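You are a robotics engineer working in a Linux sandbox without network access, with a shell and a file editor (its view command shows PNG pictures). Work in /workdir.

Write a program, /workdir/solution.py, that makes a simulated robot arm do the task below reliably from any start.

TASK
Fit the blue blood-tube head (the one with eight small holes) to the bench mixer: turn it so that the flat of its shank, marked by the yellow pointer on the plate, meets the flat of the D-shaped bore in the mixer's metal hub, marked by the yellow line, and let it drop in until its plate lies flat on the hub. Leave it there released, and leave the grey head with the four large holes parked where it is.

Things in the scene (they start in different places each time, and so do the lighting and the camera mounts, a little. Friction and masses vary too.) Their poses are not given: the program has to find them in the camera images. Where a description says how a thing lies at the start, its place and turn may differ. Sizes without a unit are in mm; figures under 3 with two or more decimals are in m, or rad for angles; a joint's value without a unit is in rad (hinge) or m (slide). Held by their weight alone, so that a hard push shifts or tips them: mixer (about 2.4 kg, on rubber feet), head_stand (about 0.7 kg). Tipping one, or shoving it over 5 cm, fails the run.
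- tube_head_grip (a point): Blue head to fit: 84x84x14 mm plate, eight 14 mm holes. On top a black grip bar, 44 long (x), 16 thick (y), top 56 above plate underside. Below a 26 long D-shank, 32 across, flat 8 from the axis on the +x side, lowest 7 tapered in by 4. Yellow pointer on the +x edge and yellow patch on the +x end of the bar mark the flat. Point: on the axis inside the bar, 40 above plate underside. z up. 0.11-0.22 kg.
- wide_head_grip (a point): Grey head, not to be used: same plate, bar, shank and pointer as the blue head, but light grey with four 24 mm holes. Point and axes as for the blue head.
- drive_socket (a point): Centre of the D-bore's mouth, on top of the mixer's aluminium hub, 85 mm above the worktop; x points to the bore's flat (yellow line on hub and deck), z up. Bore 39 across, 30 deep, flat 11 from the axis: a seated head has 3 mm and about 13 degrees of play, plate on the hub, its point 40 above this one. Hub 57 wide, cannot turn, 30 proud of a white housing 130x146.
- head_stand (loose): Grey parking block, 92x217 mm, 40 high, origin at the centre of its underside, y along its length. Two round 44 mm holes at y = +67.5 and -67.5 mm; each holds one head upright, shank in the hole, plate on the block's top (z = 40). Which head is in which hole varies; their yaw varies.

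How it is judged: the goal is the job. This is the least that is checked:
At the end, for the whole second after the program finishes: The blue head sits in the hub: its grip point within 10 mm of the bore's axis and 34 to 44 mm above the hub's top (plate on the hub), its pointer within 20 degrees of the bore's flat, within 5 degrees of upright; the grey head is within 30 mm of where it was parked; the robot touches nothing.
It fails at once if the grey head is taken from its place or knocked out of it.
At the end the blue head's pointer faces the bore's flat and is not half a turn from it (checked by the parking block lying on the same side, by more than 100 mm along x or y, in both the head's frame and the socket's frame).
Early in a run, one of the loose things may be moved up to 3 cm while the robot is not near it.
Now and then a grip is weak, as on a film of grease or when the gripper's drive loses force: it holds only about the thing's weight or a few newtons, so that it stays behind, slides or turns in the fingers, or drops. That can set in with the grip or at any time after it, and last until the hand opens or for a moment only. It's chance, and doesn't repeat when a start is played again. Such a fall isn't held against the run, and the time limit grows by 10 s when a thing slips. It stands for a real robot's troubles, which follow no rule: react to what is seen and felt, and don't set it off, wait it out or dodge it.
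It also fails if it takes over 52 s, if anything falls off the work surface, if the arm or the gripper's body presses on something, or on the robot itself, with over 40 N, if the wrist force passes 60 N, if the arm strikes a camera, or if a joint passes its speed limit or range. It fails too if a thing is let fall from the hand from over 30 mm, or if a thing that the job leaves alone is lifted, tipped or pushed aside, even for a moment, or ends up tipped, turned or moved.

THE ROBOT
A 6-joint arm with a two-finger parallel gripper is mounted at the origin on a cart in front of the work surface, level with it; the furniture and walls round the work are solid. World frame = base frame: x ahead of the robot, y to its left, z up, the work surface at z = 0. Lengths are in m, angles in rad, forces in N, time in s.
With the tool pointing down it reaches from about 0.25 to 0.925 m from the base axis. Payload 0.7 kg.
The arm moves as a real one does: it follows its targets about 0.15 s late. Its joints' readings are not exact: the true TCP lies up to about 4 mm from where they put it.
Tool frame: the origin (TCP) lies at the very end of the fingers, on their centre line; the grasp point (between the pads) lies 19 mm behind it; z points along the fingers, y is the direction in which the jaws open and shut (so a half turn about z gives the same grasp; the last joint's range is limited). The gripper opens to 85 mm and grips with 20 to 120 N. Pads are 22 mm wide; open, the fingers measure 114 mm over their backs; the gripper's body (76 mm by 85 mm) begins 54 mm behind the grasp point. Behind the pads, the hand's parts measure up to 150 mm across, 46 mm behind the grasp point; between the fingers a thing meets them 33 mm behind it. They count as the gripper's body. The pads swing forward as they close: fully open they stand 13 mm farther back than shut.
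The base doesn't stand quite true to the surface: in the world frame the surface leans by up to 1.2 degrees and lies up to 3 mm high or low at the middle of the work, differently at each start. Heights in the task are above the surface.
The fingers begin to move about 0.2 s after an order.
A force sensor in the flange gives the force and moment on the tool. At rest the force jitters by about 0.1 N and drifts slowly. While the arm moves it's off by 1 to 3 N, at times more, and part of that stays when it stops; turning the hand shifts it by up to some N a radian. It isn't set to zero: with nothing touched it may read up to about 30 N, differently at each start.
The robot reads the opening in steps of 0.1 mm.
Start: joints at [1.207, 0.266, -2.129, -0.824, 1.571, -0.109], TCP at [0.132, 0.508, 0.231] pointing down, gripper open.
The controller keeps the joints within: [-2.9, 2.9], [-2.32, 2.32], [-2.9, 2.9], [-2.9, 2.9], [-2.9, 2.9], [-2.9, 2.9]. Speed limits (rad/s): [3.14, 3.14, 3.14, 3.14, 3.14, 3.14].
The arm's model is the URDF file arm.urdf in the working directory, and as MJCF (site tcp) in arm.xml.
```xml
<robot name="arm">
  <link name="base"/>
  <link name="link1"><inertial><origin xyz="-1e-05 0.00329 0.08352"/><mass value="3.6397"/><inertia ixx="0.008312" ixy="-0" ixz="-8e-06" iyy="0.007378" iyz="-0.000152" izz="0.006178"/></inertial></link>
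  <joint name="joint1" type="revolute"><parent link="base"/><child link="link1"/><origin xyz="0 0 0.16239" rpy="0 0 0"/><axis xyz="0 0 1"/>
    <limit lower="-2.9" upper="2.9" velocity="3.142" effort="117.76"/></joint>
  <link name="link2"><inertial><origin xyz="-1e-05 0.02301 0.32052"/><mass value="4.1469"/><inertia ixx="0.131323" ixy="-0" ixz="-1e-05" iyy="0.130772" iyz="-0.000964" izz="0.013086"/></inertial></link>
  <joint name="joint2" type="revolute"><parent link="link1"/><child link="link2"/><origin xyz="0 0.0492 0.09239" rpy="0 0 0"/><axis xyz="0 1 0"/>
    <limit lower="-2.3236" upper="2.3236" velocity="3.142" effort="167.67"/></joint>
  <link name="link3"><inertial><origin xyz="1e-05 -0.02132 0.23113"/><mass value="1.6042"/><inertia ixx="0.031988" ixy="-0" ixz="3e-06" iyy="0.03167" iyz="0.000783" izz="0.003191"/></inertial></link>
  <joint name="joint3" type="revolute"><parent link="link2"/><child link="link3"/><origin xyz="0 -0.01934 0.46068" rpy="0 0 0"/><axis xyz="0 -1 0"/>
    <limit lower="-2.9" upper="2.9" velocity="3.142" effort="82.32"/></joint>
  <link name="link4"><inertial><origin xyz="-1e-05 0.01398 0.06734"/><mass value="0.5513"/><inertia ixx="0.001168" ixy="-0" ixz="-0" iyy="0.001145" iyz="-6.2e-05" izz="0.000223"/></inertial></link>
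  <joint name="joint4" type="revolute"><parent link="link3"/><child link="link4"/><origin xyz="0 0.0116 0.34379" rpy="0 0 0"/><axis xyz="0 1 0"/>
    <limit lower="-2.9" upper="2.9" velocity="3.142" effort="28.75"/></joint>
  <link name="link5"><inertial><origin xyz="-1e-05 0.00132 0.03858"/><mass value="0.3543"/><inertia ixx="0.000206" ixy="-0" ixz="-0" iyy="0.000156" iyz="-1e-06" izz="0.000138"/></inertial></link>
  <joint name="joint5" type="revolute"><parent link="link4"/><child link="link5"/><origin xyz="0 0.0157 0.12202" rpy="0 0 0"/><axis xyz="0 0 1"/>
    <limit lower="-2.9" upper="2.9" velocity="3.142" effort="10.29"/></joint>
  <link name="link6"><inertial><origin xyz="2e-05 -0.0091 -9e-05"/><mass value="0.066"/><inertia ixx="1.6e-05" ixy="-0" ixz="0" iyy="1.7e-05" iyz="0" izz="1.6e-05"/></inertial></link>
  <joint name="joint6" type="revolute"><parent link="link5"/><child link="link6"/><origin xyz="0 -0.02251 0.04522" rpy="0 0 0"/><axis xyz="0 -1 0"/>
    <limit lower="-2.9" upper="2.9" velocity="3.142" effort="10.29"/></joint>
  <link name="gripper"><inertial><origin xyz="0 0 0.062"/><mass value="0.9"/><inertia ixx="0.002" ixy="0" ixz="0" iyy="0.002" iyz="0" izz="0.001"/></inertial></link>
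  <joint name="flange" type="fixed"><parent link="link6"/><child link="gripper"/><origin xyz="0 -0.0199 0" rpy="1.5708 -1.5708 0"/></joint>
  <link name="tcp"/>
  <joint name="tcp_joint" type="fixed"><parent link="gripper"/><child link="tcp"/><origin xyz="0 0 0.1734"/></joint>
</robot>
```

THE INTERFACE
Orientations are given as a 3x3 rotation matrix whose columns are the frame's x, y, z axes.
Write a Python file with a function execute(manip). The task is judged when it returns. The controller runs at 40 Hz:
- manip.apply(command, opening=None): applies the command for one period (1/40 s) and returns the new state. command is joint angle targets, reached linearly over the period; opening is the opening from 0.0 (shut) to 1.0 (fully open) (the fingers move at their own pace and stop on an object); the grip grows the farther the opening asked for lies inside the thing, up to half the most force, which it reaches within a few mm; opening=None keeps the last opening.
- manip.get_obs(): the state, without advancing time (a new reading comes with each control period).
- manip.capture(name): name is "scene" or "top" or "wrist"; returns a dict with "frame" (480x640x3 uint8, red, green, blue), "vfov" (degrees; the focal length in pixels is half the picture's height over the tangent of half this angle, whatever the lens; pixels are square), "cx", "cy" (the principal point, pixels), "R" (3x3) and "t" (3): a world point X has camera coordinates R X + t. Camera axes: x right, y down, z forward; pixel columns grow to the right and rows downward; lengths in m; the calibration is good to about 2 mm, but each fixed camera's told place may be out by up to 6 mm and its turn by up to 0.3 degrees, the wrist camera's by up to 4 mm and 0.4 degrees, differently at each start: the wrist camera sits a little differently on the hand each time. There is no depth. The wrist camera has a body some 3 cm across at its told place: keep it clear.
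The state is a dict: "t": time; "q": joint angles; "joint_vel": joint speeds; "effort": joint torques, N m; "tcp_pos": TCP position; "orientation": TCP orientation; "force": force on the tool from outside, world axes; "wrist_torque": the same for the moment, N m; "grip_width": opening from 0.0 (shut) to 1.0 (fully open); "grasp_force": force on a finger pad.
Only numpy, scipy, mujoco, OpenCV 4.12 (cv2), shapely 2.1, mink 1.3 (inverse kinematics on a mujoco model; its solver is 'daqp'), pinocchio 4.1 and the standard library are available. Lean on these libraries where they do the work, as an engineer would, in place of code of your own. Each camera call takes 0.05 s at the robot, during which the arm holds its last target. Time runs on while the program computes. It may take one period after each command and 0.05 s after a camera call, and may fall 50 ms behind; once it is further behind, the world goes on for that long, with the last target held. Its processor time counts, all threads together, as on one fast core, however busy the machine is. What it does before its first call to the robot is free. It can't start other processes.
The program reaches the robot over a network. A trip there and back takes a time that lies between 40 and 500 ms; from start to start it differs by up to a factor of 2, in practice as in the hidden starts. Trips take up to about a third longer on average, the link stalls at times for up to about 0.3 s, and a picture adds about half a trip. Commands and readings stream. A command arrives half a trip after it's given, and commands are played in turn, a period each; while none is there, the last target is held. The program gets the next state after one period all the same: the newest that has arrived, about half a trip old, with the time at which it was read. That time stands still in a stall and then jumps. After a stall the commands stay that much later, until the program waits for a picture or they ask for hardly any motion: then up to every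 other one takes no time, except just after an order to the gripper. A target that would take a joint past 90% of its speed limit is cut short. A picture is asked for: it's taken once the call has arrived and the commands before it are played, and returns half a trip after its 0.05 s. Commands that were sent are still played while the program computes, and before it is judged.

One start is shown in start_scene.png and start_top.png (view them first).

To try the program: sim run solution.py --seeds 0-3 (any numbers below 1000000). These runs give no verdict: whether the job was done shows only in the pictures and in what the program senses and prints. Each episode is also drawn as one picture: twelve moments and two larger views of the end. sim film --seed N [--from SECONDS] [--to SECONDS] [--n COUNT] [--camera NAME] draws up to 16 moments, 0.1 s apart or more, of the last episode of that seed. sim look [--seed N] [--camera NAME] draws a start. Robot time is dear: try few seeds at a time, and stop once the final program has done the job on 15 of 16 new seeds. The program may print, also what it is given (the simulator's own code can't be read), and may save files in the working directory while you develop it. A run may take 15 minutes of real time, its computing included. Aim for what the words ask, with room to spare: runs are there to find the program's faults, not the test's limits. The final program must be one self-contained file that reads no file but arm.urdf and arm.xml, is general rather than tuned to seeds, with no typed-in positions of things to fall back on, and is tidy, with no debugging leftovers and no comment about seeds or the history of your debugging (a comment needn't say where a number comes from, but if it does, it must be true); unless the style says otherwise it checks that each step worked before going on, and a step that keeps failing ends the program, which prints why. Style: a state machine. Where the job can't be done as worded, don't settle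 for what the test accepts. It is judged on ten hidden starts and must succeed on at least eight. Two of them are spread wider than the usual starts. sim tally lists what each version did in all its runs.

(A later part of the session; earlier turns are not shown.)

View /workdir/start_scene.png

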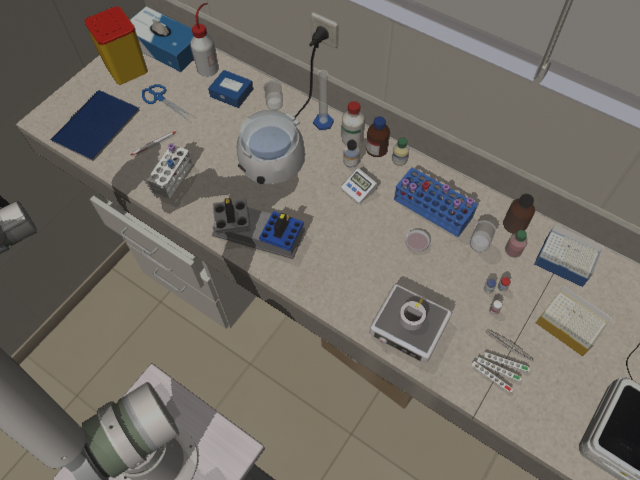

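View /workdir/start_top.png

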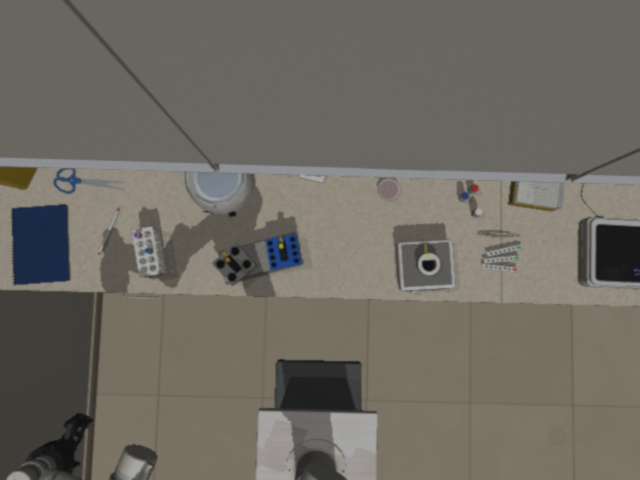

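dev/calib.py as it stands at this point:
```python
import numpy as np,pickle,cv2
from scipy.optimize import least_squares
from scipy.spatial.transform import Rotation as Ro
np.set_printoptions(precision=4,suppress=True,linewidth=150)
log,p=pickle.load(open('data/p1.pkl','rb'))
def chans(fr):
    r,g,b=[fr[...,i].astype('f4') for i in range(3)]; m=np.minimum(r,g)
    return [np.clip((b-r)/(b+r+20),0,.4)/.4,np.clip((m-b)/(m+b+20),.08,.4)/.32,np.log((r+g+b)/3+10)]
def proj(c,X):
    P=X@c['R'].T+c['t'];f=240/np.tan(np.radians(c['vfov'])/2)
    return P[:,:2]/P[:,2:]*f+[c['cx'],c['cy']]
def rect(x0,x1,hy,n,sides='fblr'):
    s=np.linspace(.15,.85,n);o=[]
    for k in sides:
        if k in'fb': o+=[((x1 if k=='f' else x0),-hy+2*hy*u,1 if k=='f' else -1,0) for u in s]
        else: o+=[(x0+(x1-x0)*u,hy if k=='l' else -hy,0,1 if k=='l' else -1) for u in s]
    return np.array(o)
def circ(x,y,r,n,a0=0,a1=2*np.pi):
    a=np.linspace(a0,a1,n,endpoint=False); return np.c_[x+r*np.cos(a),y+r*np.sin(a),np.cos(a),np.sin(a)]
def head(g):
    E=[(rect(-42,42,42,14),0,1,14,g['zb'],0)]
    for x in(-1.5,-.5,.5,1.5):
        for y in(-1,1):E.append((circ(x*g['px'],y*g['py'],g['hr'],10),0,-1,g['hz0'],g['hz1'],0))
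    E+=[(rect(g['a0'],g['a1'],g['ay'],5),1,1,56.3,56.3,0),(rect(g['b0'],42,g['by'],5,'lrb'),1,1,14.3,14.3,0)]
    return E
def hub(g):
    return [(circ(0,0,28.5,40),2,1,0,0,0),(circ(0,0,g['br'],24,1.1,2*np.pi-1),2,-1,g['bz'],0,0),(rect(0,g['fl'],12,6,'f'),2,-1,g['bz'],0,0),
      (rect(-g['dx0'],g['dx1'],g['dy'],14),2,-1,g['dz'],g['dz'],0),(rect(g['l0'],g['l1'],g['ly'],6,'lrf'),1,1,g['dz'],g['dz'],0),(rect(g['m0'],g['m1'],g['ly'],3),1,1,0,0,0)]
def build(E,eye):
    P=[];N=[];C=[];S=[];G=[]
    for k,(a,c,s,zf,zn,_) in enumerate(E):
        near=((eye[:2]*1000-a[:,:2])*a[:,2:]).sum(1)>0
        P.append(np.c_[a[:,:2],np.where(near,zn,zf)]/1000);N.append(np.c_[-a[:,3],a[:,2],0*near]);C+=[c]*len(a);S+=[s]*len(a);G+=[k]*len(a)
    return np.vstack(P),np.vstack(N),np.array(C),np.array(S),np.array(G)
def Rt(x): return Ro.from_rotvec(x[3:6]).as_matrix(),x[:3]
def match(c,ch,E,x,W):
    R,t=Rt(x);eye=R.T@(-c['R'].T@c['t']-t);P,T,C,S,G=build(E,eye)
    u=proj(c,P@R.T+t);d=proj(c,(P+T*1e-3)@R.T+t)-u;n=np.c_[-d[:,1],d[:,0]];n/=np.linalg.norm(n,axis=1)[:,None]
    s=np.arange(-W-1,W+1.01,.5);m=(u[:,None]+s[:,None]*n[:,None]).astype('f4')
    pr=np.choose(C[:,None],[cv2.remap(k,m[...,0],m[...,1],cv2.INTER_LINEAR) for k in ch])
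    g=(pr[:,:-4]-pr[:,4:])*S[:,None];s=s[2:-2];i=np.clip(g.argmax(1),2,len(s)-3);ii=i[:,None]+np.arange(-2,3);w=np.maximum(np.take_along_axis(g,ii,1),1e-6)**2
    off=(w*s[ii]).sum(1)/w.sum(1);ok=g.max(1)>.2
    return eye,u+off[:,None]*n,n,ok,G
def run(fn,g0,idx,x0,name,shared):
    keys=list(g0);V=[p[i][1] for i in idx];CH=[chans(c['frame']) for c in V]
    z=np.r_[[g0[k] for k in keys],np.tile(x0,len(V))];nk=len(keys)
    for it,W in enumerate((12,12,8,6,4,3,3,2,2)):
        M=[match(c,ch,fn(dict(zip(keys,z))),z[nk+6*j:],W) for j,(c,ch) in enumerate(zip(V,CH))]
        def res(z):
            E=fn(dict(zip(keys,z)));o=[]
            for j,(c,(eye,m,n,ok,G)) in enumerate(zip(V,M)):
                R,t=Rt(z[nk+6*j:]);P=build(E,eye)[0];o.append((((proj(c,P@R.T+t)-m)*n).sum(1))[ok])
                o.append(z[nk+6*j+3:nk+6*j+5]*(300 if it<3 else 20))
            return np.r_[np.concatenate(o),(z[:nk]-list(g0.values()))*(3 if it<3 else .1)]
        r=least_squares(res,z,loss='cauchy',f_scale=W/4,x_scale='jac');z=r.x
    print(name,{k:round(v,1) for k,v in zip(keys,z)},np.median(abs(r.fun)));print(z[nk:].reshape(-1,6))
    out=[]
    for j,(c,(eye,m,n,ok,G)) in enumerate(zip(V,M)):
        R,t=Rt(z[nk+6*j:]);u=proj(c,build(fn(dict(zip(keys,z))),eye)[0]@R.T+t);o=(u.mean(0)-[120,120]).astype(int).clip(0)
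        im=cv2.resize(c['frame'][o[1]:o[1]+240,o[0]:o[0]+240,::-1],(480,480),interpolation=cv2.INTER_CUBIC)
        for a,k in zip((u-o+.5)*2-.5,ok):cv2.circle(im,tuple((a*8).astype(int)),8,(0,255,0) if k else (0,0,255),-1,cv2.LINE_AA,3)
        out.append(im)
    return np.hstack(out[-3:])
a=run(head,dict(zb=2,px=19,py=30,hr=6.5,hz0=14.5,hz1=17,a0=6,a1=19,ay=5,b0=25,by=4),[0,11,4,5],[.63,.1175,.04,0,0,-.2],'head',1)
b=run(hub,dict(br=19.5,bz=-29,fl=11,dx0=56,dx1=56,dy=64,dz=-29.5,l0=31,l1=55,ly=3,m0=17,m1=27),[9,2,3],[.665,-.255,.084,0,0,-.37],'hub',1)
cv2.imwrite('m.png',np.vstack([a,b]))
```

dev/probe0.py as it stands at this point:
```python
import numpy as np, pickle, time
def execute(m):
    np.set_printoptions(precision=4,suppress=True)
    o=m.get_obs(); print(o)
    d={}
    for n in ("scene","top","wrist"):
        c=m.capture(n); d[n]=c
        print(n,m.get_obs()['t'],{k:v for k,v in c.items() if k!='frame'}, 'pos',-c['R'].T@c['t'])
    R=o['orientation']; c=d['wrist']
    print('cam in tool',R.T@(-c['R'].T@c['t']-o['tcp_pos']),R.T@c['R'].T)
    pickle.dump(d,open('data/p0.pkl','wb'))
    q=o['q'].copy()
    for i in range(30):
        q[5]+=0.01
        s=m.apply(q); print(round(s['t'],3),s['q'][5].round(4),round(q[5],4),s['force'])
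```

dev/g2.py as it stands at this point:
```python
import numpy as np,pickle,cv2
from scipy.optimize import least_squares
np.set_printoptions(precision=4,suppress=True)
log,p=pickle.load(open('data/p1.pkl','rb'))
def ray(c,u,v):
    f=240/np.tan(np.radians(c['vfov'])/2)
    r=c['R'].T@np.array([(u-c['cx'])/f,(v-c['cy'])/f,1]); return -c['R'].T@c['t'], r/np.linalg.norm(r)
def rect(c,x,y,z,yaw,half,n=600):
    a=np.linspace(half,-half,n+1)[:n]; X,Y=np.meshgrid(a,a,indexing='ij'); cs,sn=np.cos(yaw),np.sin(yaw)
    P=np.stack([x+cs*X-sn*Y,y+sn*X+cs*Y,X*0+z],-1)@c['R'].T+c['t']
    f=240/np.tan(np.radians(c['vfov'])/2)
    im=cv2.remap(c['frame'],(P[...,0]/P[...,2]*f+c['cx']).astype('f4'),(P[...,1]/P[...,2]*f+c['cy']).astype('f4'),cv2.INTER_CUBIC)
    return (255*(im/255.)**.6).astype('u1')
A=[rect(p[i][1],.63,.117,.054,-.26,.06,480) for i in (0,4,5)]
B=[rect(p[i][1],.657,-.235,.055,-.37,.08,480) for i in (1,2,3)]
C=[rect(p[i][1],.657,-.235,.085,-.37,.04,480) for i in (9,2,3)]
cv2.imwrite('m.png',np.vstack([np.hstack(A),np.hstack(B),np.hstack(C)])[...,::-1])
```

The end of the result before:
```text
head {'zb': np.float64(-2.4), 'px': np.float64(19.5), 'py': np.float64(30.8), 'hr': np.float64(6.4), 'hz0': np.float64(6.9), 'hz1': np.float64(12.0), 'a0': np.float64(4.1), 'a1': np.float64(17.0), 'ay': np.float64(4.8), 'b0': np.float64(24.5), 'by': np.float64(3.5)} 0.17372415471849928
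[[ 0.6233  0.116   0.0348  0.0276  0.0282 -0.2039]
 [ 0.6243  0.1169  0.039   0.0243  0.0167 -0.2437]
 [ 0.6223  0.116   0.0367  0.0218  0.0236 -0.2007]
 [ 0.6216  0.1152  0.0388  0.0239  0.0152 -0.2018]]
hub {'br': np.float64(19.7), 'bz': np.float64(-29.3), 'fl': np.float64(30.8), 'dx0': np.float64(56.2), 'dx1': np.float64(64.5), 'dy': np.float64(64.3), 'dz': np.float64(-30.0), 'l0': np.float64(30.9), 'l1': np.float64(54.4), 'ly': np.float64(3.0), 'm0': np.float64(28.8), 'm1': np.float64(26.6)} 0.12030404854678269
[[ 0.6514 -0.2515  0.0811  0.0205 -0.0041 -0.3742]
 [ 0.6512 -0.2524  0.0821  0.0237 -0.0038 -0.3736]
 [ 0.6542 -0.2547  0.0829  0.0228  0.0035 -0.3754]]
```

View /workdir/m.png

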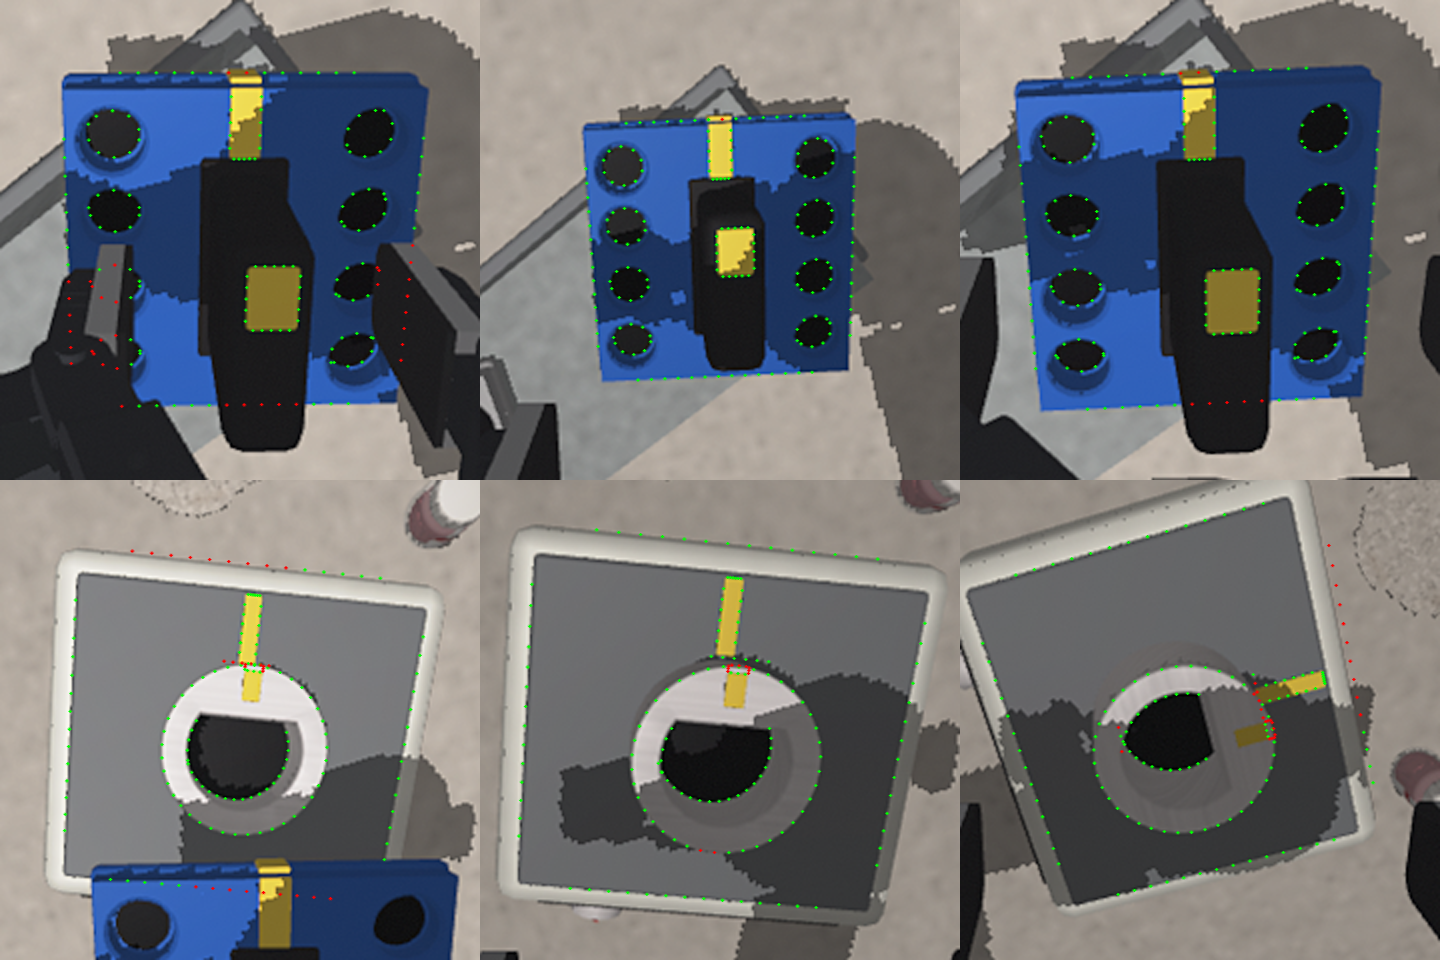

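```bash
cd /workdir; python3 - <<'E'
s=open('dev/calib.py').read()
s=s.replace("rect(-42,42,42,14),0,1,14,g['zb']","rect(-g['hx'],g['hx'],g['hy'],14),0,1,14,g['zb']")
s=s.replace("            return np.r_[np.concatenate(o)","            for a,b in shared: o.append((z[nk+6*a:nk+6*a+6]-z[nk+6*b:nk+6*b+6])*[1,1,1,0,0,0]*1e4)\n            return np.r_[np.concatenate(o)")
s=s.replace("loss='cauchy'","loss='soft_l1'").replace("(12,12,8,6,4,3,3,2,2)","(6,6,4,4,3,3,2,2,1.5,1.5)").replace("300 if it<3 else 20","100 if it<3 else 5")
s=s.replace("dict(zb=2,","dict(hx=42,hy=42,zb=0,").replace("hz0=14.5,hz1=17,a0=6,a1=19","hz0=8,hz1=14,a0=4,a1=17").replace("[.63,.1175,.04,0,0,-.2],'head',1","[.622,.116,.038,0.02,0.02,-.21],'head',[(0,2),(2,3)]").replace("[.665,-.255,.084,0,0,-.37],'hub',1","[.652,-.253,.082,0.02,0,-.37],'hub',[]").replace("round(v,1)","round(float(v),1)")
open('dev/calib.py','w').write(s)
E
python3 dev/calib.py
```

View /workdir/m.png

```text
head {'hx': 41.0, 'hy': 40.6, 'zb': 1.4, 'px': 18.8, 'py': 29.7, 'hr': 6.2, 'hz0': 7.6, 'hz1': 12.5, 'a0': 5.0, 'a1': 17.3, 'ay': 4.6, 'b0': 23.7, 'by': 3.4} 0.15942941884518705
[[ 0.6248  0.1164  0.0441  0.0189  0.0135 -0.2022]
 [ 0.6271  0.1169  0.0441  0.0184  0.009  -0.2434]
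 [ 0.6246  0.116   0.0441  0.018   0.0087 -0.2005]
 [ 0.6246  0.1152  0.0441  0.0194  0.0088 -0.2008]]
hub {'br': 19.7, 'bz': -29.7, 'fl': 11.2, 'dx0': 56.1, 'dx1': 56.2, 'dy': 64.4, 'dz': -30.5, 'l0': 31.0, 'l1': 54.6, 'ly': 3.0, 'm0': 16.9, 'm1': 26.6} 0.12322774865949687
[[ 0.6514 -0.2515  0.081   0.0184 -0.003  -0.3726]
 [ 0.6512 -0.2524  0.082   0.022  -0.0001 -0.373 ]
 [ 0.6542 -0.2548  0.0826  0.019   0.0084 -0.3762]]
```

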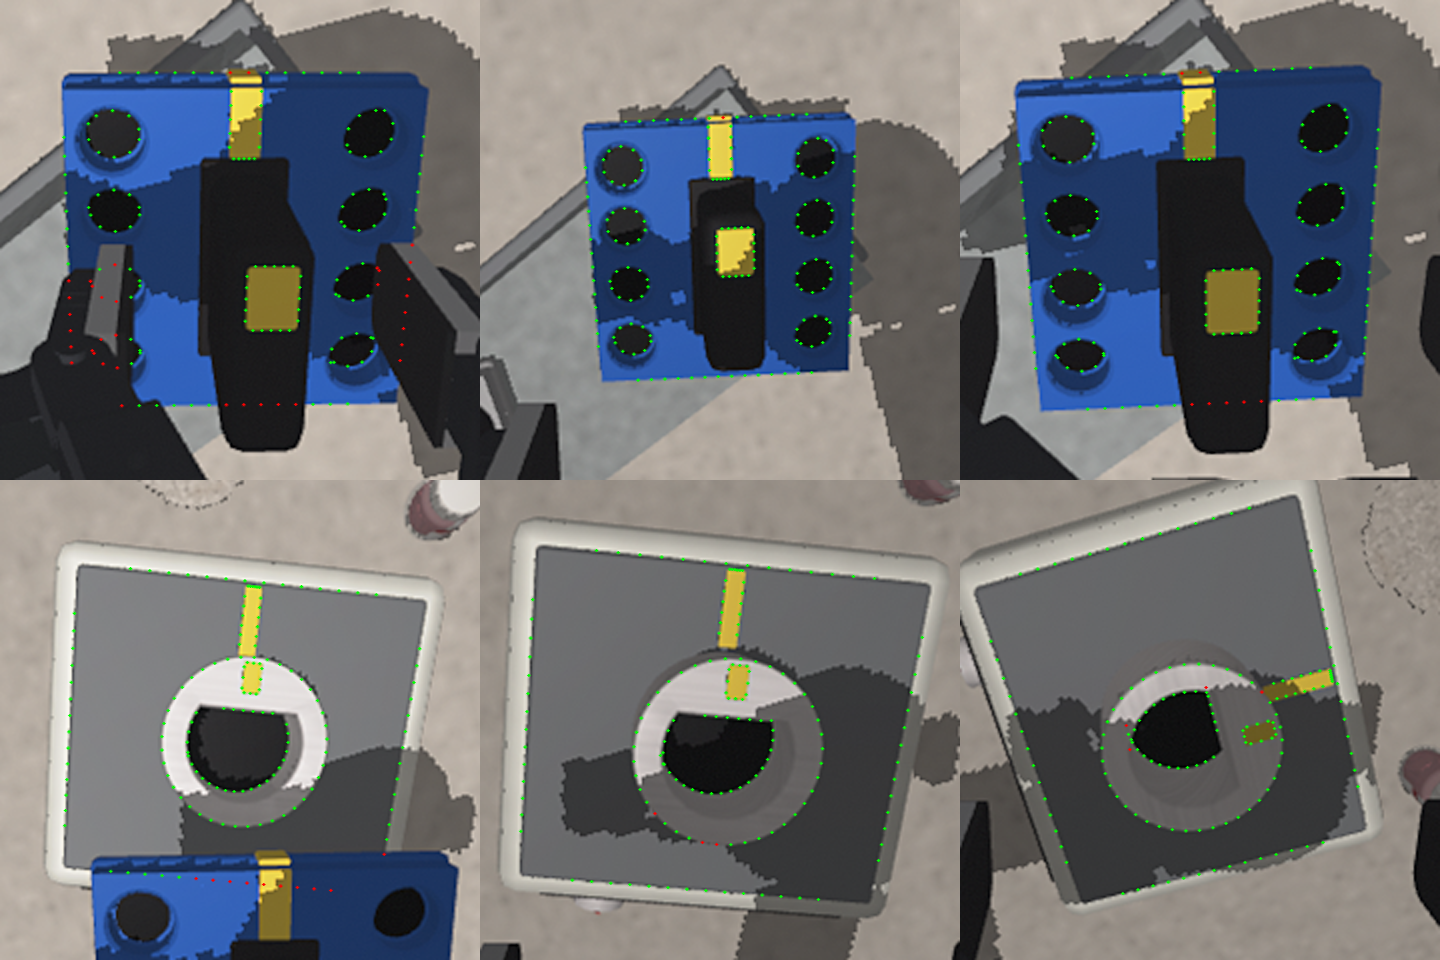

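```bash
cd /workdir; cat > solution.py <<'E'
"""Fit the blue blood-tube head to the bench mixer.

The fixed cameras give rough places and the wrist camera exact ones.  Head and hub are measured
by the same camera from nearly the same arm pose, so its calibration errors largely cancel.
Poses are 4x4 matrices in the world frame.  The head's origin is the centre of its plate's
underside, the hub's the centre of the bore's mouth; in both, x points to the flat.
"""
from collections import Counter, namedtuple

import cv2
import mink
import mujoco
import numpy as np
from scipy.spatial.transform import Rotation

MM = 1e-3
DEG = np.pi / 180
RATE = 40

STAND_TOP = 40 * MM
HUB_TOP = 85 * MM
BAR_TOP = 56 * MM
SHANK_LENGTH = 26 * MM
STROKE = 85 * MM

TCP_ABOVE_HEAD = 24 * MM        # fingertips 10 mm above the plate's top
HEAD_LOOK_HEIGHT = 60 * MM      # above the grasp
TRIAL_LIFT = 16 * MM            # the shank stays in its hole
CARRY_CLEARANCE = 33 * MM       # shank above the hub's top, which also clears the parked head
ENTRY_CLEARANCE = 5 * MM
RELEASE_GAP = 2 * MM            # the head drops this last bit
CONTACT_FORCE = 7.0
FIRM_GRIP = 20.0
JAWS_READY = 0.6
MAX_FAULTS = 4                  # per state


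class Failure(Exception):
    """The job cannot go on."""


# ---------------------------------------------------------------- poses

def pose(position=(0, 0, 0), rotvec=(0, 0, 0)):
    T = np.eye(4)
    T[:3, :3] = Rotation.from_rotvec(rotvec).as_matrix()
    T[:3, 3] = position
    return T


def raised(T, height):
    return pose((0, 0, height)) @ T


def transform(T, points):
    return points @ T[:3, :3].T + T[:3, 3]


def between(A, B):
    """Pose of B in the frame of A."""
    return np.linalg.inv(A) @ B


def distance(A, B):
    return np.linalg.norm(A[:3, 3] - B[:3, 3])


def angle(A, B):
    return Rotation.from_matrix(between(A, B)[:3, :3]).magnitude()


def yaw(T):
    return np.arctan2(T[1, 0], T[0, 0])


def tilt(T):
    return np.arccos(np.clip(T[2, 2], -1, 1))


# The two grasps, as the tool's pose in the head's frame.  The first puts the camera on the
# pointer's side, where it sees most.
GRASPS = (pose((0, 0, TCP_ABOVE_HEAD), (np.pi, 0, 0)), pose((0, 0, TCP_ABOVE_HEAD), (0, np.pi, 0)))


# ---------------------------------------------------------------- what the things look like (mm)

BLUE, YELLOW, LIGHT = range(3)
Fit = namedtuple("Fit", "pose matched share")


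def rectangle(x0, x1, half_y, n, ends=(-1, 1)):
    """Rows of x, y and outward normal along a rectangle's long sides and the chosen ends."""
    steps = np.linspace(0.1, 0.9, n)
    sides = [(x0 + (x1 - x0) * u, s * half_y, 0, s) for s in (-1, 1) for u in steps]
    caps = [(x1 if s > 0 else x0, half_y * (2 * u - 1), s, 0) for s in ends for u in steps]
    return np.array(sides + caps)


def arc(x, y, radius, n, gap=0.0):
    """Rows of x, y and outward normal round a circle, leaving out `gap` on each side of +x."""
    a = gap + (np.arange(n) + 0.5) / n * 2 * (np.pi - gap)
    return np.c_[x + radius * np.cos(a), y + radius * np.sin(a), np.cos(a), np.sin(a)]


def grid(xs, ys):
    return np.array([(x, y) for x in xs for y in ys], float)


class Model:
    """A thing's appearance.

    marks: points that may be the middle of a yellow blob in a picture.
    spots: (xy, z, {channel: value}), the colours by which guessed poses are ranked.
    edges: (outline, channel, sign of inside minus outside, z, z_near).  An outline with a wall
        shows at height z_near where the camera is on its outer side, and at z elsewhere.
    """

    def __init__(self, marks, spots, edges):
        self.marks = np.array(marks) * MM
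        self.spots = np.vstack([np.c_[xy[:, :2], np.full(len(xy), z)] for xy, z, _ in spots]) * MM
        self.pattern = {}
        for channel in {c for _, _, colour in spots for c in colour}:
            values = np.concatenate([np.full(len(xy), colour.get(channel, 0.0)) for xy, _, colour in spots])
            values -= values.mean()
            self.pattern[channel] = values / values.std()
        rows = np.vstack([np.c_[outline, np.tile(rest, (len(outline), 1))] for outline, *rest in edges])
        self.xy, self.outward = rows[:, :2] * MM, rows[:, 2:4]
        self.channel, self.sign = rows[:, 4].astype(int), rows[:, 5]
        self.z, self.z_near = rows[:, 6] * MM, rows[:, 7] * MM
        self.tangent = np.c_[-self.outward[:, 1], self.outward[:, 0], np.zeros(len(rows))]

    def edge_points(self, eye):
        near = ((eye[:2] - self.xy) * self.outward).sum(1) > 0
        return np.c_[self.xy, np.where(near, self.z_near, self.z)]


HOLES = grid((-28.5, -9.5, 9.5, 28.5), (-30, 30))
HEAD = Model(
    marks=[(11, 0, 56), (33, 0, 14), (22, 0, 35)],
    spots=[(rectangle(-38, 38, 39, 8, ends=()), 14, {BLUE: 1}),
           (grid(np.linspace(-36, 36, 7), (-18, 18)), 14, {BLUE: 1}),
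           (grid((-19, 0, 19), (-30, 30)), 14, {BLUE: 1}),
           (grid((30, 37), (-10, 10)), 14, {BLUE: 1}),
           (HOLES, 11, {}),
           (rectangle(-50, 50, 50, 6), 8, {}),
           (grid((-17, -10, -3), (-3, 3)), 56, {}),
           (grid((8, 14), (-2, 2)), 56, {YELLOW: 1}),
           (grid((28, 32, 36, 39), (0,)), 14, {YELLOW: 1})],
    edges=[(rectangle(-41.2, 41.2, 41, 16), BLUE, 1, 14, 1),
           (rectangle(5, 17.3, 4.7, 5), YELLOW, 1, 56.3, 56.3),
           (rectangle(24, 41, 3.4, 5, ends=(-1,)), YELLOW, 1, 14.3, 14.3)]
    + [(arc(x, y, 6.3, 10), BLUE, -1, 7.5, 12.5) for x, y in HOLES])

HUB = Model(
    marks=[(43, 0, -30), (49, 0, -30), (22, 0, 0), (33, 0, -15)],
    spots=[(arc(0, 0, 24, 16, gap=0.4), 0, {LIGHT: 1}),
           (grid((-9, -3, 3), (-6, 0, 6)), -12, {LIGHT: -1.5}),
           (rectangle(-49, 49, 56, 6), -30, {LIGHT: -0.2}),
           (arc(0, 0, 42, 14, gap=0.1), -30, {LIGHT: -0.2}),
           (rectangle(-60, 60, 68, 8), -30, {LIGHT: 0.9}),
           (grid((36, 40, 44, 48, 52), (0,)), -30, {YELLOW: 1, LIGHT: 0.7}),
           (grid((19, 22, 25), (0,)), 0, {YELLOW: 1, LIGHT: 0.7})],
    edges=[(arc(0, 0, 28.5, 36), LIGHT, 1, 0, 0),
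           (arc(0, 0, 19.5, 24, gap=1.1), LIGHT, -1, -29.5, 0),
           (rectangle(0, 11, 13, 6, ends=(1,))[-6:], LIGHT, -1, -29.5, 0),
           (rectangle(-56, 56, 64, 22), LIGHT, -1, -30, -30),
           (rectangle(33, 54.4, 3, 5, ends=(1,)), YELLOW, 1, -30, -30),
           (rectangle(17, 26.5, 3, 3), YELLOW, 1, 0, 0)])

PLATE_CORNERS = np.array([(x, y, z) for x in (-42, 42) for y in (-42, 42) for z in (0, 14)]) * MM


def orientations(yaw_step, leans=()):
    """Rotations at every yaw, upright and leaning by each of `leans` in eight directions."""
    tips = [(0, 0, 0)] + [(lean * np.cos(a), lean * np.sin(a), 0)
                          for lean in leans for a in np.arange(8) * np.pi / 4]
    turns = Rotation.from_euler("z", np.arange(0, 2 * np.pi, yaw_step)[:, None]).as_matrix()
    return (turns[:, None] @ Rotation.from_rotvec(tips).as_matrix()).reshape(-1, 3, 3)


UPRIGHT = orientations(5 * DEG)
TUMBLED = orientations(10 * DEG, leans=(18 * DEG, 36 * DEG, 52 * DEG))

# How far a fit is expected to move from its guess: x, y, z and turns about them.
FREE = np.array([0.02, 0.02, 0.02, 0.2, 0.2, 0.2])
STANDING = np.array([0.02, 0.02, 0.01, 0.015, 0.015, 0.2])
SLIDING = np.array([0.02, 0.02, 0.0002, 0.001, 0.001, 0.2])


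# ---------------------------------------------------------------- finding them in a picture

class View:
    """A calibrated picture, with colour channels that shadows hardly change."""

    def __init__(self, shot):
        self.R, self.t = np.asarray(shot["R"]), np.asarray(shot["t"])
        self.eye = -self.R.T @ self.t
        self.height, self.width = shot["frame"].shape[:2]
        self.focal = self.height / 2 / np.tan(shot["vfov"] * DEG / 2)
        self.centre = np.array([shot["cx"], shot["cy"]])
        r, g, b = cv2.split(shot["frame"].astype(np.float32))
        warm = np.minimum(r, g)
        self.yellowness = (warm - b) / (warm + b + 20)
        self.channels = (np.clip((b - r) / (b + r + 20), 0, 0.4) / 0.4,
                         np.clip(self.yellowness - 0.08, 0, 0.32) / 0.32,
                         np.log((r + g + b) / 3 + 10))
        self.last_row = self.height - 1

    def project(self, points):
        local = points @ self.R.T + self.t
        return local[..., :2] / np.maximum(local[..., 2:], 0.01) * self.focal + self.centre

    def ignore_below(self, points):
        """Leave out the rows that a held thing with these corners, or the hand, may cover."""
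        self.last_row = self.project(points)[:, 1].min() - 4

    def shows(self, pixels):
        return ((pixels >= 0) & (pixels <= (self.width - 1, self.last_row))).all(-1)

    def yellow_rays(self):
        """Directions to the small yellow blobs."""
        size = int(30 * MM * self.focal / max(self.eye[2] - 0.1, 0.08)) | 1
        spots = cv2.morphologyEx(np.maximum(self.yellowness, 0), cv2.MORPH_TOPHAT, np.ones((size, size), np.uint8))
        _, _, stats, centres = cv2.connectedComponentsWithStats((spots > 0.13).astype(np.uint8))
        area = stats[1:, cv2.CC_STAT_AREA]
        centres = centres[1:][(area >= max(2, size ** 2 / 100)) & (area <= size ** 2)]
        centres = centres[self.shows(centres)]
        return np.c_[(centres - self.centre) / self.focal, np.ones(len(centres))] @ self.R

    def guesses(self, model, rotations, heights, allowed, count):
        """The best (score, pose) pairs among poses that put a yellow mark on a yellow blob."""
        found = []
        offsets = model.marks @ rotations.transpose(0, 2, 1)
        for ray in self.yellow_rays():
            for height in heights:
                reach = (height + offsets[..., 2:] - self.eye[2]) / ray[2]
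                origins = self.eye + reach * ray - offsets
                turn, mark = np.nonzero(allowed(origins))
                if len(turn):
                    origins = origins[turn, mark]
                    scores = self.colour_score(model, rotations[turn], origins)
                    for i in np.argsort(-scores)[:2]:
                        T = pose(origins[i])
                        T[:3, :3] = rotations[turn[i]]
                        found.append((scores[i], T))
        return sorted(found, key=lambda item: -item[0])[:count]

    def colour_score(self, model, rotations, origins):
        """Correlation of the model's colours with the picture's, for each pose."""
        pixels = self.project(model.spots @ rotations.transpose(0, 2, 1) + origins[:, None])
        u = np.clip(pixels[..., 0] + 0.5, 0, self.width - 1).astype(int)
        v = np.clip(pixels[..., 1] + 0.5, 0, self.height - 1).astype(int)
        scores = []
        for channel, pattern in model.pattern.items():
            seen = self.channels[channel][v, u]
            scores.append(seen @ pattern / len(pattern) / np.sqrt(seen.var(1) + 0.01))
        return np.mean(scores, 0)

    def match_edges(self, model, T, window):
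        """Model edge points in view, their normals in the picture, and how far off the edges lie."""
        local = model.edge_points(transform(np.linalg.inv(T), self.eye))
        points = transform(T, local)
        pixels = self.project(points)
        along = self.project(transform(T, local + MM * model.tangent)) - pixels
        normals = np.c_[-along[:, 1], along[:, 0]] / np.linalg.norm(along, axis=1)[:, None]
        half = int(2 * window) + 4
        steps = np.arange(-half, half + 1) / 2
        scan = (pixels[:, None] + steps[:, None] * normals[:, None]).astype(np.float32)
        profiles = np.choose(model.channel[:, None],
                             [cv2.remap(c, scan, None, cv2.INTER_LINEAR, borderMode=cv2.BORDER_REPLICATE)
                              for c in self.channels])
        drop = (profiles[:, :-4] - profiles[:, 4:]) * model.sign[:, None]
        steps = steps[2:-2]
        peak = (drop * (1 - 0.5 * (steps / steps[-1]) ** 2))[:, 2:-2].argmax(1)[:, None] + np.arange(5)
        around = np.maximum(np.take_along_axis(drop, peak, 1), 1e-3)
        offsets = (around ** 2 * steps[peak]).sum(1) / (around ** 2).sum(1)
        offsets[around[:, 2] < 0.2] = np.inf
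        shown = self.shows(pixels)
        return points[shown], normals[shown], offsets[shown]

    def refine(self, model, guess, spread):
        """Pull a pose onto the picture's edges by reweighted Gauss-Newton steps."""
        T = guess.copy()
        pixels_per_mm = MM * self.focal / np.linalg.norm(T[:3, 3] - self.eye)
        for window in np.array([6, 5, 4, 3, 3, 2, 2, 1.5, 1.5]) * pixels_per_mm:
            points, normals, offsets = self.match_edges(model, T, window)
            hit = np.isfinite(offsets)
            points, normals, offsets = points[hit], normals[hit], offsets[hit]
            local = points @ self.R.T + self.t
            slant = -(normals * local[:, :2]).sum(1) / local[:, 2]
            shift = (np.c_[normals, slant] * self.focal / local[:, 2:]) @ self.R
            jacobian = np.c_[shift, np.cross(points - T[:3, 3], shift)]
            moved = np.r_[T[:3, 3] - guess[:3, 3], Rotation.from_matrix(T[:3, :3] @ guess[:3, :3].T).as_rotvec()]
            step, scale = np.zeros(6), window / 3
            for _ in range(3):
                weighted = jacobian.T / (scale ** 2 + (offsets - jacobian @ step) ** 2)
                step = np.linalg.solve(weighted @ jacobian + np.diag(spread ** -2),
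                                       weighted @ offsets - moved / spread ** 2)
            T[:3, 3] += step[:3]
            T[:3, :3] = Rotation.from_rotvec(step[3:]).as_matrix() @ T[:3, :3]
        matched = np.abs(self.match_edges(model, T, 2)[2]) < 0.9
        return Fit(T, int(matched.sum()), matched.sum() / max(len(matched), 1))

    def best_fit(self, model, guesses, spread):
        fits = [self.refine(model, T, spread) for T in guesses]
        return max(fits, key=lambda fit: fit.matched, default=Fit(None, 0, 0.0))


def within_reach(points):
    radius = np.hypot(points[..., 0], points[..., 1])
    return (radius > 0.25) & (radius < 0.9)


def near(T, radius):
    return lambda points: np.linalg.norm(points[..., :2] - T[:2, 3], axis=-1) < radius


def rough_pose(views, model, height):
    """Rough pose of an upright thing from the fixed cameras, or None."""
    found = [guess for view in views for guess in view.guesses(model, UPRIGHT, [height], within_reach, 1)]
    score, T = max(found, key=lambda item: item[0], default=(0, None))
    return T if score > 0.45 else None


def find_hub(view, expected):
    heights = expected[2, 3] + np.array([-6, 6]) * MM
    guesses = view.guesses(HUB, UPRIGHT, heights, near(expected, 0.1), 4)
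    fit = view.best_fit(HUB, [T for _, T in guesses], STANDING)
    return fit.pose if fit.matched >= 70 and fit.share > 0.55 else None


def confirm_hub(view, expected):
    """The hub's pose from the strip of the mixer that shows past the held head, or None."""
    fit = view.refine(HUB, expected, SLIDING)
    return fit.pose if fit.matched >= 25 and fit.share > 0.75 else None


def find_head(view, expected, radius, heights, enough):
    """The head's pose, or None: first tried where expected, then upright, then however it leans."""
    best = view.refine(HEAD, expected, FREE)
    for rotations in (UPRIGHT, TUMBLED):
        if best.matched >= enough:
            break
        guesses = view.guesses(HEAD, rotations, heights, near(expected, radius), 6)
        fit = view.best_fit(HEAD, [T for _, T in guesses], FREE)
        best = max(best, fit, key=lambda f: f.matched)
    return best.pose if best.matched >= 0.7 * enough else None


# ---------------------------------------------------------------- the arm

class Arm:
    JOINT_SPEED = 1.8           # peak, rad/s
    LIMITS = np.array([2.9, 2.32, 2.9, 2.9, 2.9, 2.9]) - 0.06

    def __init__(self, manip):
        self.manip = manip
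        self.kinematics = mink.Configuration(mujoco.MjModel.from_xml_path("arm.xml"))
        self.task = mink.FrameTask("tcp", "site", position_cost=1.0, orientation_cost=0.5, lm_damping=0.1)
        self.state = manip.get_obs()
        self.target = np.array(self.state["q"])
        self.home = self.target.copy()

    def forward(self, q):
        self.kinematics.update(q)
        return self.kinematics.get_transform_frame_to_world("tcp", "site").as_matrix()

    def inverse(self, T, seed):
        self.kinematics.update(np.clip(seed, -self.LIMITS, self.LIMITS))
        self.task.set_target(mink.SE3.from_matrix(T))
        for _ in range(40):
            if np.abs(self.task.compute_error(self.kinematics)).max() < 2e-5:
                return self.kinematics.q.copy()
            step = mink.solve_ik(self.kinematics, [self.task], 1.0, "daqp", 1e-8)
            self.kinematics.integrate_inplace(step, 1.0)
        return None

    def joints_for(self, T):
        """Joint angles for a tool pose, elbow up and clear of the limits, or None."""
        seed = self.home.copy()
        seed[0] = np.arctan2(T[1, 3], T[0, 3])
        seed[5] = (seed[0] - yaw(T) + np.pi) % (2 * np.pi) - np.pi
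        q = self.inverse(T, seed)
        return q if q is not None and (np.abs(q) < self.LIMITS).all() else None

    @property
    def tool(self):
        T = pose(self.state["tcp_pos"])
        T[:3, :3] = self.state["orientation"]
        return T

    def holding(self):
        return 9 * MM < self.state["grip_width"] * STROKE < 22 * MM

    def step(self, q=None, opening=None):
        if q is not None:
            self.target = q
        self.state = self.manip.apply(self.target, opening)

    def move(self, goal, speed, opening=None, stop=None, steady=False):
        """Move in a straight line at a peak `speed`.  False if `stop` cut the move short."""
        q0, q1 = self.target, self.joints_for(goal)
        if q1 is None:
            raise Failure(f"the tool cannot reach {np.round(goal[:3, 3], 3)}")
        start = self.forward(q0)
        length = distance(start, goal)
        duration = max(length / speed, np.abs(q1 - q0).max() / self.JOINT_SPEED)
        if not steady:
            duration = max(1.875 * duration, 2 * np.sqrt(length), 0.2)
        count = int(duration * RATE) + 1
        for u in np.arange(1, count + 1) / count:
            s = u if steady else u ** 3 * (10 - 15 * u + 6 * u ** 2)
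            seed = q0 + s * (q1 - q0)
            T = self.forward(seed)
            T[:3, 3] = start[:3, 3] + s * (goal[:3, 3] - start[:3, 3])
            q = self.inverse(T, seed)
            if q is None:
                raise Failure("a straight move leaves the arm's reach")
            self.step(q, opening)
            if stop and stop():
                return False
        return True

    def settle(self, stop=None):
        """Wait for the arm to come to rest at its target.  False if `stop` ended the wait."""
        for _ in range(2 * RATE):
            self.step()
            if stop and stop():
                return False
            if np.abs(self.state["q"] - self.target).max() < 0.002 and np.abs(self.state["joint_vel"]).max() < 0.015:
                break
        return True

    def feel_towards(self, goal, speed):
        """Move at a steady speed from rest.  On contact, ease back and return False."""
        readings = []
        for _ in range(4):
            self.step()
            readings.append(self.state["force"])
        zero, start = np.mean(readings, 0), self.tool[:3, 3]

        def touched():
            return np.linalg.norm(self.state["force"] - zero) > CONTACT_FORCE

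        if self.move(goal, speed, stop=touched, steady=True) and self.settle(touched):
            return True
        back = self.tool
        way_back = start - goal[:3, 3]
        back[:3, 3] += way_back / np.linalg.norm(way_back) * 1.5 * MM
        self.move(back, 0.1, steady=True)
        self.settle()
        return False

    def close(self):
        widths = []
        for _ in range(3 * RATE):
            self.step(opening=0.0)
            widths.append(self.state["grip_width"] * STROKE)
            if len(widths) > 8 and widths[-1] < 25 * MM and np.ptp(widths[-8:]) < 0.3 * MM:
                break

    def open(self, opening):
        for _ in range(3 * RATE):
            self.step(opening=opening)
            if abs(self.state["grip_width"] - opening) < 0.05:
                return
        raise Failure("the jaws do not open")

    def look(self, camera="wrist"):
        self.settle()
        shot = self.manip.capture(camera)
        self.state = self.manip.get_obs()
        return View(shot)


# ---------------------------------------------------------------- the job

class Job:
    """Each state is a method that does one step, checks it and returns the next state."""

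    def __init__(self, manip):
        self.arm = Arm(manip)
        self.head = self.hub = None
        self.grasp = None           # the tool's pose in the head's frame
        self.faults = Counter()

    def run(self):
        self.state = self.survey
        while self.state:
            print(f"{self.arm.state['t']:5.1f} s  {self.state.__name__}")
            self.state = self.state()

    def fault(self, why, remedy):
        name = self.state.__name__
        print(f"         {name}: {why}")
        self.faults[name] += 1
        if self.faults[name] >= MAX_FAULTS:
            raise Failure(f"{name} keeps failing: {why}")
        return remedy

    def choose_grasp(self, *head_poses):
        for grasp in GRASPS:
            if all(self.arm.joints_for(T @ grasp) is not None for T in head_poses):
                return grasp
        raise Failure("no grasp of the bar suits the arm's range")

    def carry_pose(self):
        """Where the head waits over the hub."""
        return self.hub @ pose((0, 0, SHANK_LENGTH + CARRY_CLEARANCE))

    def rise(self, height):
        """Take the tool straight up to a height, if it is well below it."""
        here = self.arm.forward(self.arm.target)
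        if height - here[2, 3] > 10 * MM:
            self.arm.move(raised(here, height - here[2, 3]), 0.3)

    def see_held_head(self, view):
        """Measure the head in the hand and update the grasp.  False if it is not to be seen."""
        expected = self.arm.tool @ np.linalg.inv(self.grasp)
        heights = expected[2, 3] + np.array([8, 0, -8, -16, -24]) * MM
        head = find_head(view, expected, 0.04, heights, enough=85)
        if head is not None:
            self.grasp = between(head, self.arm.tool)
        return head is not None

    def head_in_hub(self):
        return between(self.hub, self.arm.tool @ np.linalg.inv(self.grasp))

    def dropped(self):
        return not self.arm.holding()

    # States, in their usual order.

    def survey(self):
        views = [self.arm.look("top"), self.arm.look("scene")]
        self.head, self.hub = rough_pose(views, HEAD, STAND_TOP), rough_pose(views, HUB, HUB_TOP)
        if self.head is None or self.hub is None:
            return self.fault("the fixed cameras do not show both the blue head and the mixer", self.survey)
        return self.measure_hub

    def withdraw(self):
        home = self.arm.forward(self.arm.home)
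        self.rise(home[2, 3])
        self.arm.move(home, 0.8)
        return self.survey

    def measure_hub(self):
        grasp = self.choose_grasp(self.head, self.hub)
        self.arm.move(self.carry_pose() @ grasp @ pose((-30 * MM, 0, 0)), 0.8)
        hub = find_hub(self.arm.look(), self.hub)
        if hub is None:
            return self.fault("the wrist camera does not show the hub", self.withdraw)
        self.hub = hub
        return self.measure_head

    def measure_head(self):
        self.grasp = self.choose_grasp(self.head, self.hub)
        lookout = self.head @ self.grasp @ pose((-10 * MM, 0, -HEAD_LOOK_HEIGHT))
        here = self.arm.forward(self.arm.target)
        if distance(here, lookout) > 0.08:
            self.arm.move(raised(lookout, max(here[2, 3] - lookout[2, 3], 0)), 0.6, opening=1.0)
        self.arm.move(lookout, 0.2, opening=1.0)
        heights = self.head[2, 3] + np.array([-7, 7]) * MM
        head = find_head(self.arm.look(), self.head, 0.1, heights, enough=120)
        if head is None:
            return self.fault("the blue head is not where it was", self.search)
        off_centre = distance(head, self.head) > 20 * MM or angle(head, self.head) > 15 * DEG
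        self.head = head
        return self.fault("the head is off centre in the picture", self.measure_head) if off_centre else self.grip

    def grip(self):
        goal = self.head @ self.grasp
        self.arm.move(goal @ pose((0, 0, -40 * MM)), 0.2, opening=JAWS_READY)
        self.arm.open(JAWS_READY)
        self.arm.settle()
        if not self.arm.feel_towards(goal, 0.035):
            return self.fault("the fingers met something on the way down", self.let_go)
        self.arm.close()
        if not self.arm.holding():
            return self.fault("the jaws did not close on the bar", self.let_go)
        return self.trial_lift

    def trial_lift(self):
        planned = self.grasp
        self.arm.move(raised(self.head @ planned, TRIAL_LIFT), 0.1)
        view = self.arm.look()
        if self.dropped():
            return self.fault("the head slid out of the jaws", self.let_go)
        if not self.see_held_head(view):
            return self.fault("the head is not to be seen in the jaws", self.put_back)
        if self.grasp[2, 3] - planned[2, 3] > 6 * MM or angle(planned, self.grasp) > 12 * DEG:
            return self.fault("the head slipped in the jaws", self.put_back)
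        if self.arm.state["grasp_force"] < FIRM_GRIP:
            return self.fault("the grip is weak", self.put_back)
        return self.carry

    def carry(self):
        goal, here = self.carry_pose() @ self.grasp, self.arm.forward(self.arm.target)
        clear = raised(here, max(goal[2, 3] - here[2, 3], SHANK_LENGTH))
        if self.arm.move(clear, 0.25, stop=self.dropped) and self.arm.move(goal, 0.45, stop=self.dropped):
            return self.align
        return self.fault("the head fell", self.search)

    def align(self):
        view = self.arm.look()
        if self.dropped():
            return self.fault("the head fell", self.search)
        if not self.see_held_head(view):
            return self.fault("the head is not to be seen in the jaws", self.align)
        view.ignore_below(transform(self.hub @ self.head_in_hub(), PLATE_CORNERS))
        hub = confirm_hub(view, self.hub)
        if hub is None:
            return self.fault("the mixer is not where it was", self.find_hub_again)
        self.hub = hub
        return self.insert

    def insert(self):
        entry = self.hub @ pose((0, 0, SHANK_LENGTH + ENTRY_CLEARANCE))
        self.arm.move(entry @ self.grasp, 0.1)
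        self.arm.settle()
        self.arm.feel_towards(self.hub @ pose((0, 0, RELEASE_GAP)) @ self.grasp, 0.014)
        if self.dropped():
            return self.fault("the head fell", self.let_go)
        self.see_held_head(self.arm.look())
        head = self.head_in_hub()
        if head[2, 3] > 8 * MM or np.hypot(*head[:2, 3]) > 6 * MM:
            return self.fault("the shank did not go into the bore", self.carry)
        return self.release

    def release(self):
        self.head = self.hub
        self.let_go()
        return self.verify

    def verify(self):
        heights = self.hub[2, 3] + np.array([0, 13, 26]) * MM
        head = find_head(self.arm.look(), self.hub, 0.1, heights, enough=120)
        if head is None:
            return self.fault("the head is not on the hub", self.search)
        self.head, seat = head, between(self.hub, head)
        off_axis, gap = np.hypot(*seat[:2, 3]), seat[2, 3]
        report = (f"{off_axis / MM:.1f} mm off the axis, {gap / MM:.1f} mm above the hub, "
                  f"turned {yaw(seat) / DEG:.1f} deg, leaning {tilt(seat) / DEG:.1f} deg")
        if off_axis > 6 * MM or abs(gap) > 3 * MM or abs(yaw(seat)) > 15 * DEG or tilt(seat) > 3 * DEG:
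            return self.fault(f"the head is not seated: {report}", self.measure_head)
        print(f"Done: the head is seated, {report}.")
        return None

    # States that put things right.

    def put_back(self):
        """Lower the head to where it was taken from, for a fresh grip."""
        here = self.arm.forward(self.arm.target)
        height = (here @ np.linalg.inv(self.grasp))[2, 3] - self.head[2, 3] - RELEASE_GAP
        if height > MM:
            self.arm.feel_towards(raised(here, -min(height, TRIAL_LIFT)), 0.014)
        return self.let_go

    def let_go(self):
        self.arm.open(JAWS_READY)
        self.arm.move(self.arm.forward(self.arm.target) @ pose((0, 0, -HEAD_LOOK_HEIGHT)), 0.2)
        self.arm.step(opening=1.0)
        return self.measure_head

    def find_hub_again(self):
        """Back off until the whole hub shows past the held head."""
        if not self.arm.move(self.carry_pose() @ self.grasp @ pose((-65 * MM, 0, 0)), 0.2, stop=self.dropped):
            return self.fault("the head fell", self.search)
        view = self.arm.look()
        view.ignore_below(transform(self.hub @ self.head_in_hub(), PLATE_CORNERS))
        hub = find_hub(view, self.hub)
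        if hub is None:
            return self.fault("the wrist camera does not show the hub", self.find_hub_again)
        self.hub = hub
        self.arm.move(self.carry_pose() @ self.grasp, 0.2)
        return self.align

    def search(self):
        """Look for a lost head from above: here, then where it last lay, then at the mixer."""
        height = self.arm.forward(self.arm.home)[2, 3]
        spots = (self.arm.tool, self.head, self.hub)
        self.arm.step(opening=1.0)
        self.rise(height)
        for spot in spots:
            lookout = pose((spot[0, 3] - 20 * MM, spot[1, 3], height)) @ pose(rotvec=(np.pi, 0, 0))
            self.arm.move(lookout, 0.5)
            head = find_head(self.arm.look(), self.hub, np.inf, np.arange(25, 120, 20) * MM, enough=120)
            if head is not None:
                self.head = head
                return self.verify if distance(head, self.hub) < 8 * MM else self.measure_head
        raise Failure("the blue head is lost, or lies with its bar out of sight")


def execute(manip):
    try:
        Job(manip).run()
    except Failure as failure:
        print(f"Stopped: {failure}.")
E
cat > dev/offline.py <<'E'
import sys,pickle,time; sys.path.insert(0,'.')
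from solution import *
np.set_printoptions(precision=4,suppress=True,linewidth=150)
def sh(T): return None if T is None else np.r_[T[:3,3],Rotation.from_matrix(T[:3,:3]).as_rotvec()]
d=pickle.load(open('data/p0.pkl','rb'));log,p=pickle.load(open('data/p1.pkl','rb'))
for n in('top','scene'):
    t=time.time();v=View(d[n])
    for M,h in((HEAD,.04),(HUB,.085)): print(n,[(round(s,2),sh(T)[[0,1,5]]) for s,T in v.guesses(M,UPRIGHT,[h],within_reach,5)])
    print(time.time()-t)
vs=[View(d['top']),View(d['scene'])];H=rough_pose(vs,HEAD,.04);B=rough_pose(vs,HUB,.085)
o=View.refine
def rf(s,*a):
    f=o(s,*a);print('   ',f.matched,round(f.share,2),end='');return f
View.refine=rf
for i in(1,2,3,9):
    t=time.time();b=find_hub(View(p[i][1]),B);print(i,sh(b),time.time()-t)
v=View(p[10][1]);v.last_row=203;print(sh(confirm_hub(v,b)))
for i in(0,4,5,6,11):
    t=time.time();print(i,sh(find_head(View(p[i][1]),H,.1,[.033,.047],120)),time.time()-t)
for i,z in((7,.146),(9,.166),(10,.146)):
    t=time.time();E=pose(p[i][2]['tcp_pos']-[0,0,.024],(0,0,-.25));print(i,sh(find_head(View(p[i][1]),E,.04,[z],85)),time.time()-t)
print([(round(s['t'],2),round(s['grip_width'],2),round(s['grasp_force'])) for s,q,o in log if o is not None][::3])
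E
python3 dev/offline.py
```

```text
top [(np.float64(0.94), array([ 0.6298,  0.1193, -0.1745])), (np.float64(0.9), array([ 0.6302,  0.1212, -0.2618])), (np.float64(0.47), array([0.5709, 0.245 , 0.0873])), (np.float64(0.47), array([0.5708, 0.2469, 0.    ])), (np.float64(0.41), array([ 0.6702, -0.2336, -0.5236]))]
top [(np.float64(0.86), array([ 0.6589, -0.2343, -0.3491])), (np.float64(0.84), array([ 0.66  , -0.2316, -0.4363])), (np.float64(0.74), array([ 0.6195,  0.1216, -0.1745])), (np.float64(0.73), array([ 0.6202,  0.1244, -0.2618])), (np.float64(0.69), array([0.5602, 0.2479, 0.    ]))]
0.13159823417663574
scene [(np.float64(0.86), array([ 0.6289,  0.1235, -0.2618])), (np.float64(0.86), array([ 0.6287,  0.122 , -0.1745])), (np.float64(0.86), array([ 0.6287,  0.1225, -0.1745])), (np.float64(0.79), array([ 0.6294,  0.1248, -0.2618])), (np.float64(0.46), array([0.5701, 0.2518, 0.    ]))]
scene [(np.float64(0.89), array([ 0.6505, -0.2308, -0.4363])), (np.float64(0.87), array([ 0.6498, -0.2326, -0.3491])), (np.float64(0.8), array([ 0.6523, -0.234 , -0.3491])), (np.float64(0.8), array([ 0.6467, -0.232 , -0.3491])), (np.float64(0.66), array([ 0.6235,  0.1373, -0.5236]))]
0.17331671714782715
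    176 0.97    176 0.97    176 0.97    176 0.971 [ 0.6489 -0.2355  0.0827  0.0223  0.0007 -0.3724] 0.17193078994750977
    177 0.98    177 0.98    177 0.98    177 0.982 [ 0.6513 -0.2523  0.0828  0.0211 -0.0023 -0.3729] 0.15100407600402832
    172 0.95    172 0.95    172 0.95    172 0.953 [ 0.6542 -0.2544  0.0832  0.0197  0.006  -0.3745] 0.1551351547241211
    160 0.88    160 0.88    160 0.88    160 0.889 [ 0.6515 -0.2514  0.0822  0.0178 -0.0016 -0.3726] 0.1647052764892578
    49 0.94[ 0.6514 -0.2528  0.0822  0.0178 -0.0017 -0.3721]
    175 0.980 [ 0.6247  0.1165  0.0424  0.0253  0.0115 -0.2012] 0.04382133483886719
    177 0.994 [ 0.624   0.116   0.0421  0.0195  0.01   -0.2006] 0.02841949462890625
    166 0.935 [ 0.6239  0.1152  0.0428  0.0209  0.0081 -0.2018] 0.03028082847595215
    123 0.696 [ 0.6247  0.1164  0.0427  0.0157  0.0054 -0.2261] 0.03025960922241211
    129 0.7211 [ 0.6265  0.1169  0.0428  0.0211  0.0079 -0.245 ] 0.029663562774658203
    126 0.77 [ 0.6241  0.1163  0.144   0.0132  0.0054 -0.2267] 0.030066967010498047
    127 0.719 [ 0.5915 -0.2347  0.1643  0.0146  0.0031 -0.2658] 0.030689716339111328
    129 0.7210 [ 0.6516 -0.2357  0.1411  0.0078 -0.0126 -0.2802] 0.02931952476501465
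[(13.21, 1.0, 0), (13.28, 1.0, 0), (13.36, 1.0, 0), (13.43, 1.0, 0), (13.51, 0.98, 0), (13.58, 0.87, 0), (13.66, 0.75, 0), (13.73, 0.62, 0), (13.8, 0.5, 0), (13.88, 0.35, 0), (13.96, 0.21, 0), (14.03, 0.18, 60), (14.11, 0.18, 60), (14.18, 0.18, 60), (14.25, 0.18, 60), (14.33, 0.18, 60), (24.62, 0.17, 66), (24.7, 0.17, 66), (24.77, 0.17, 66), (24.85, 0.17, 66), (24.93, 0.18, 36), (25.0, 0.3, 0), (25.07, 0.43, 0), (25.14, 0.55, 0), (25.23, 0.6, 0), (25.3, 0.6, 0), (25.38, 0.6, 0), (25.45, 0.6, 0), (25.52, 0.6, 0), (25.6, 0.6, 0)]
```

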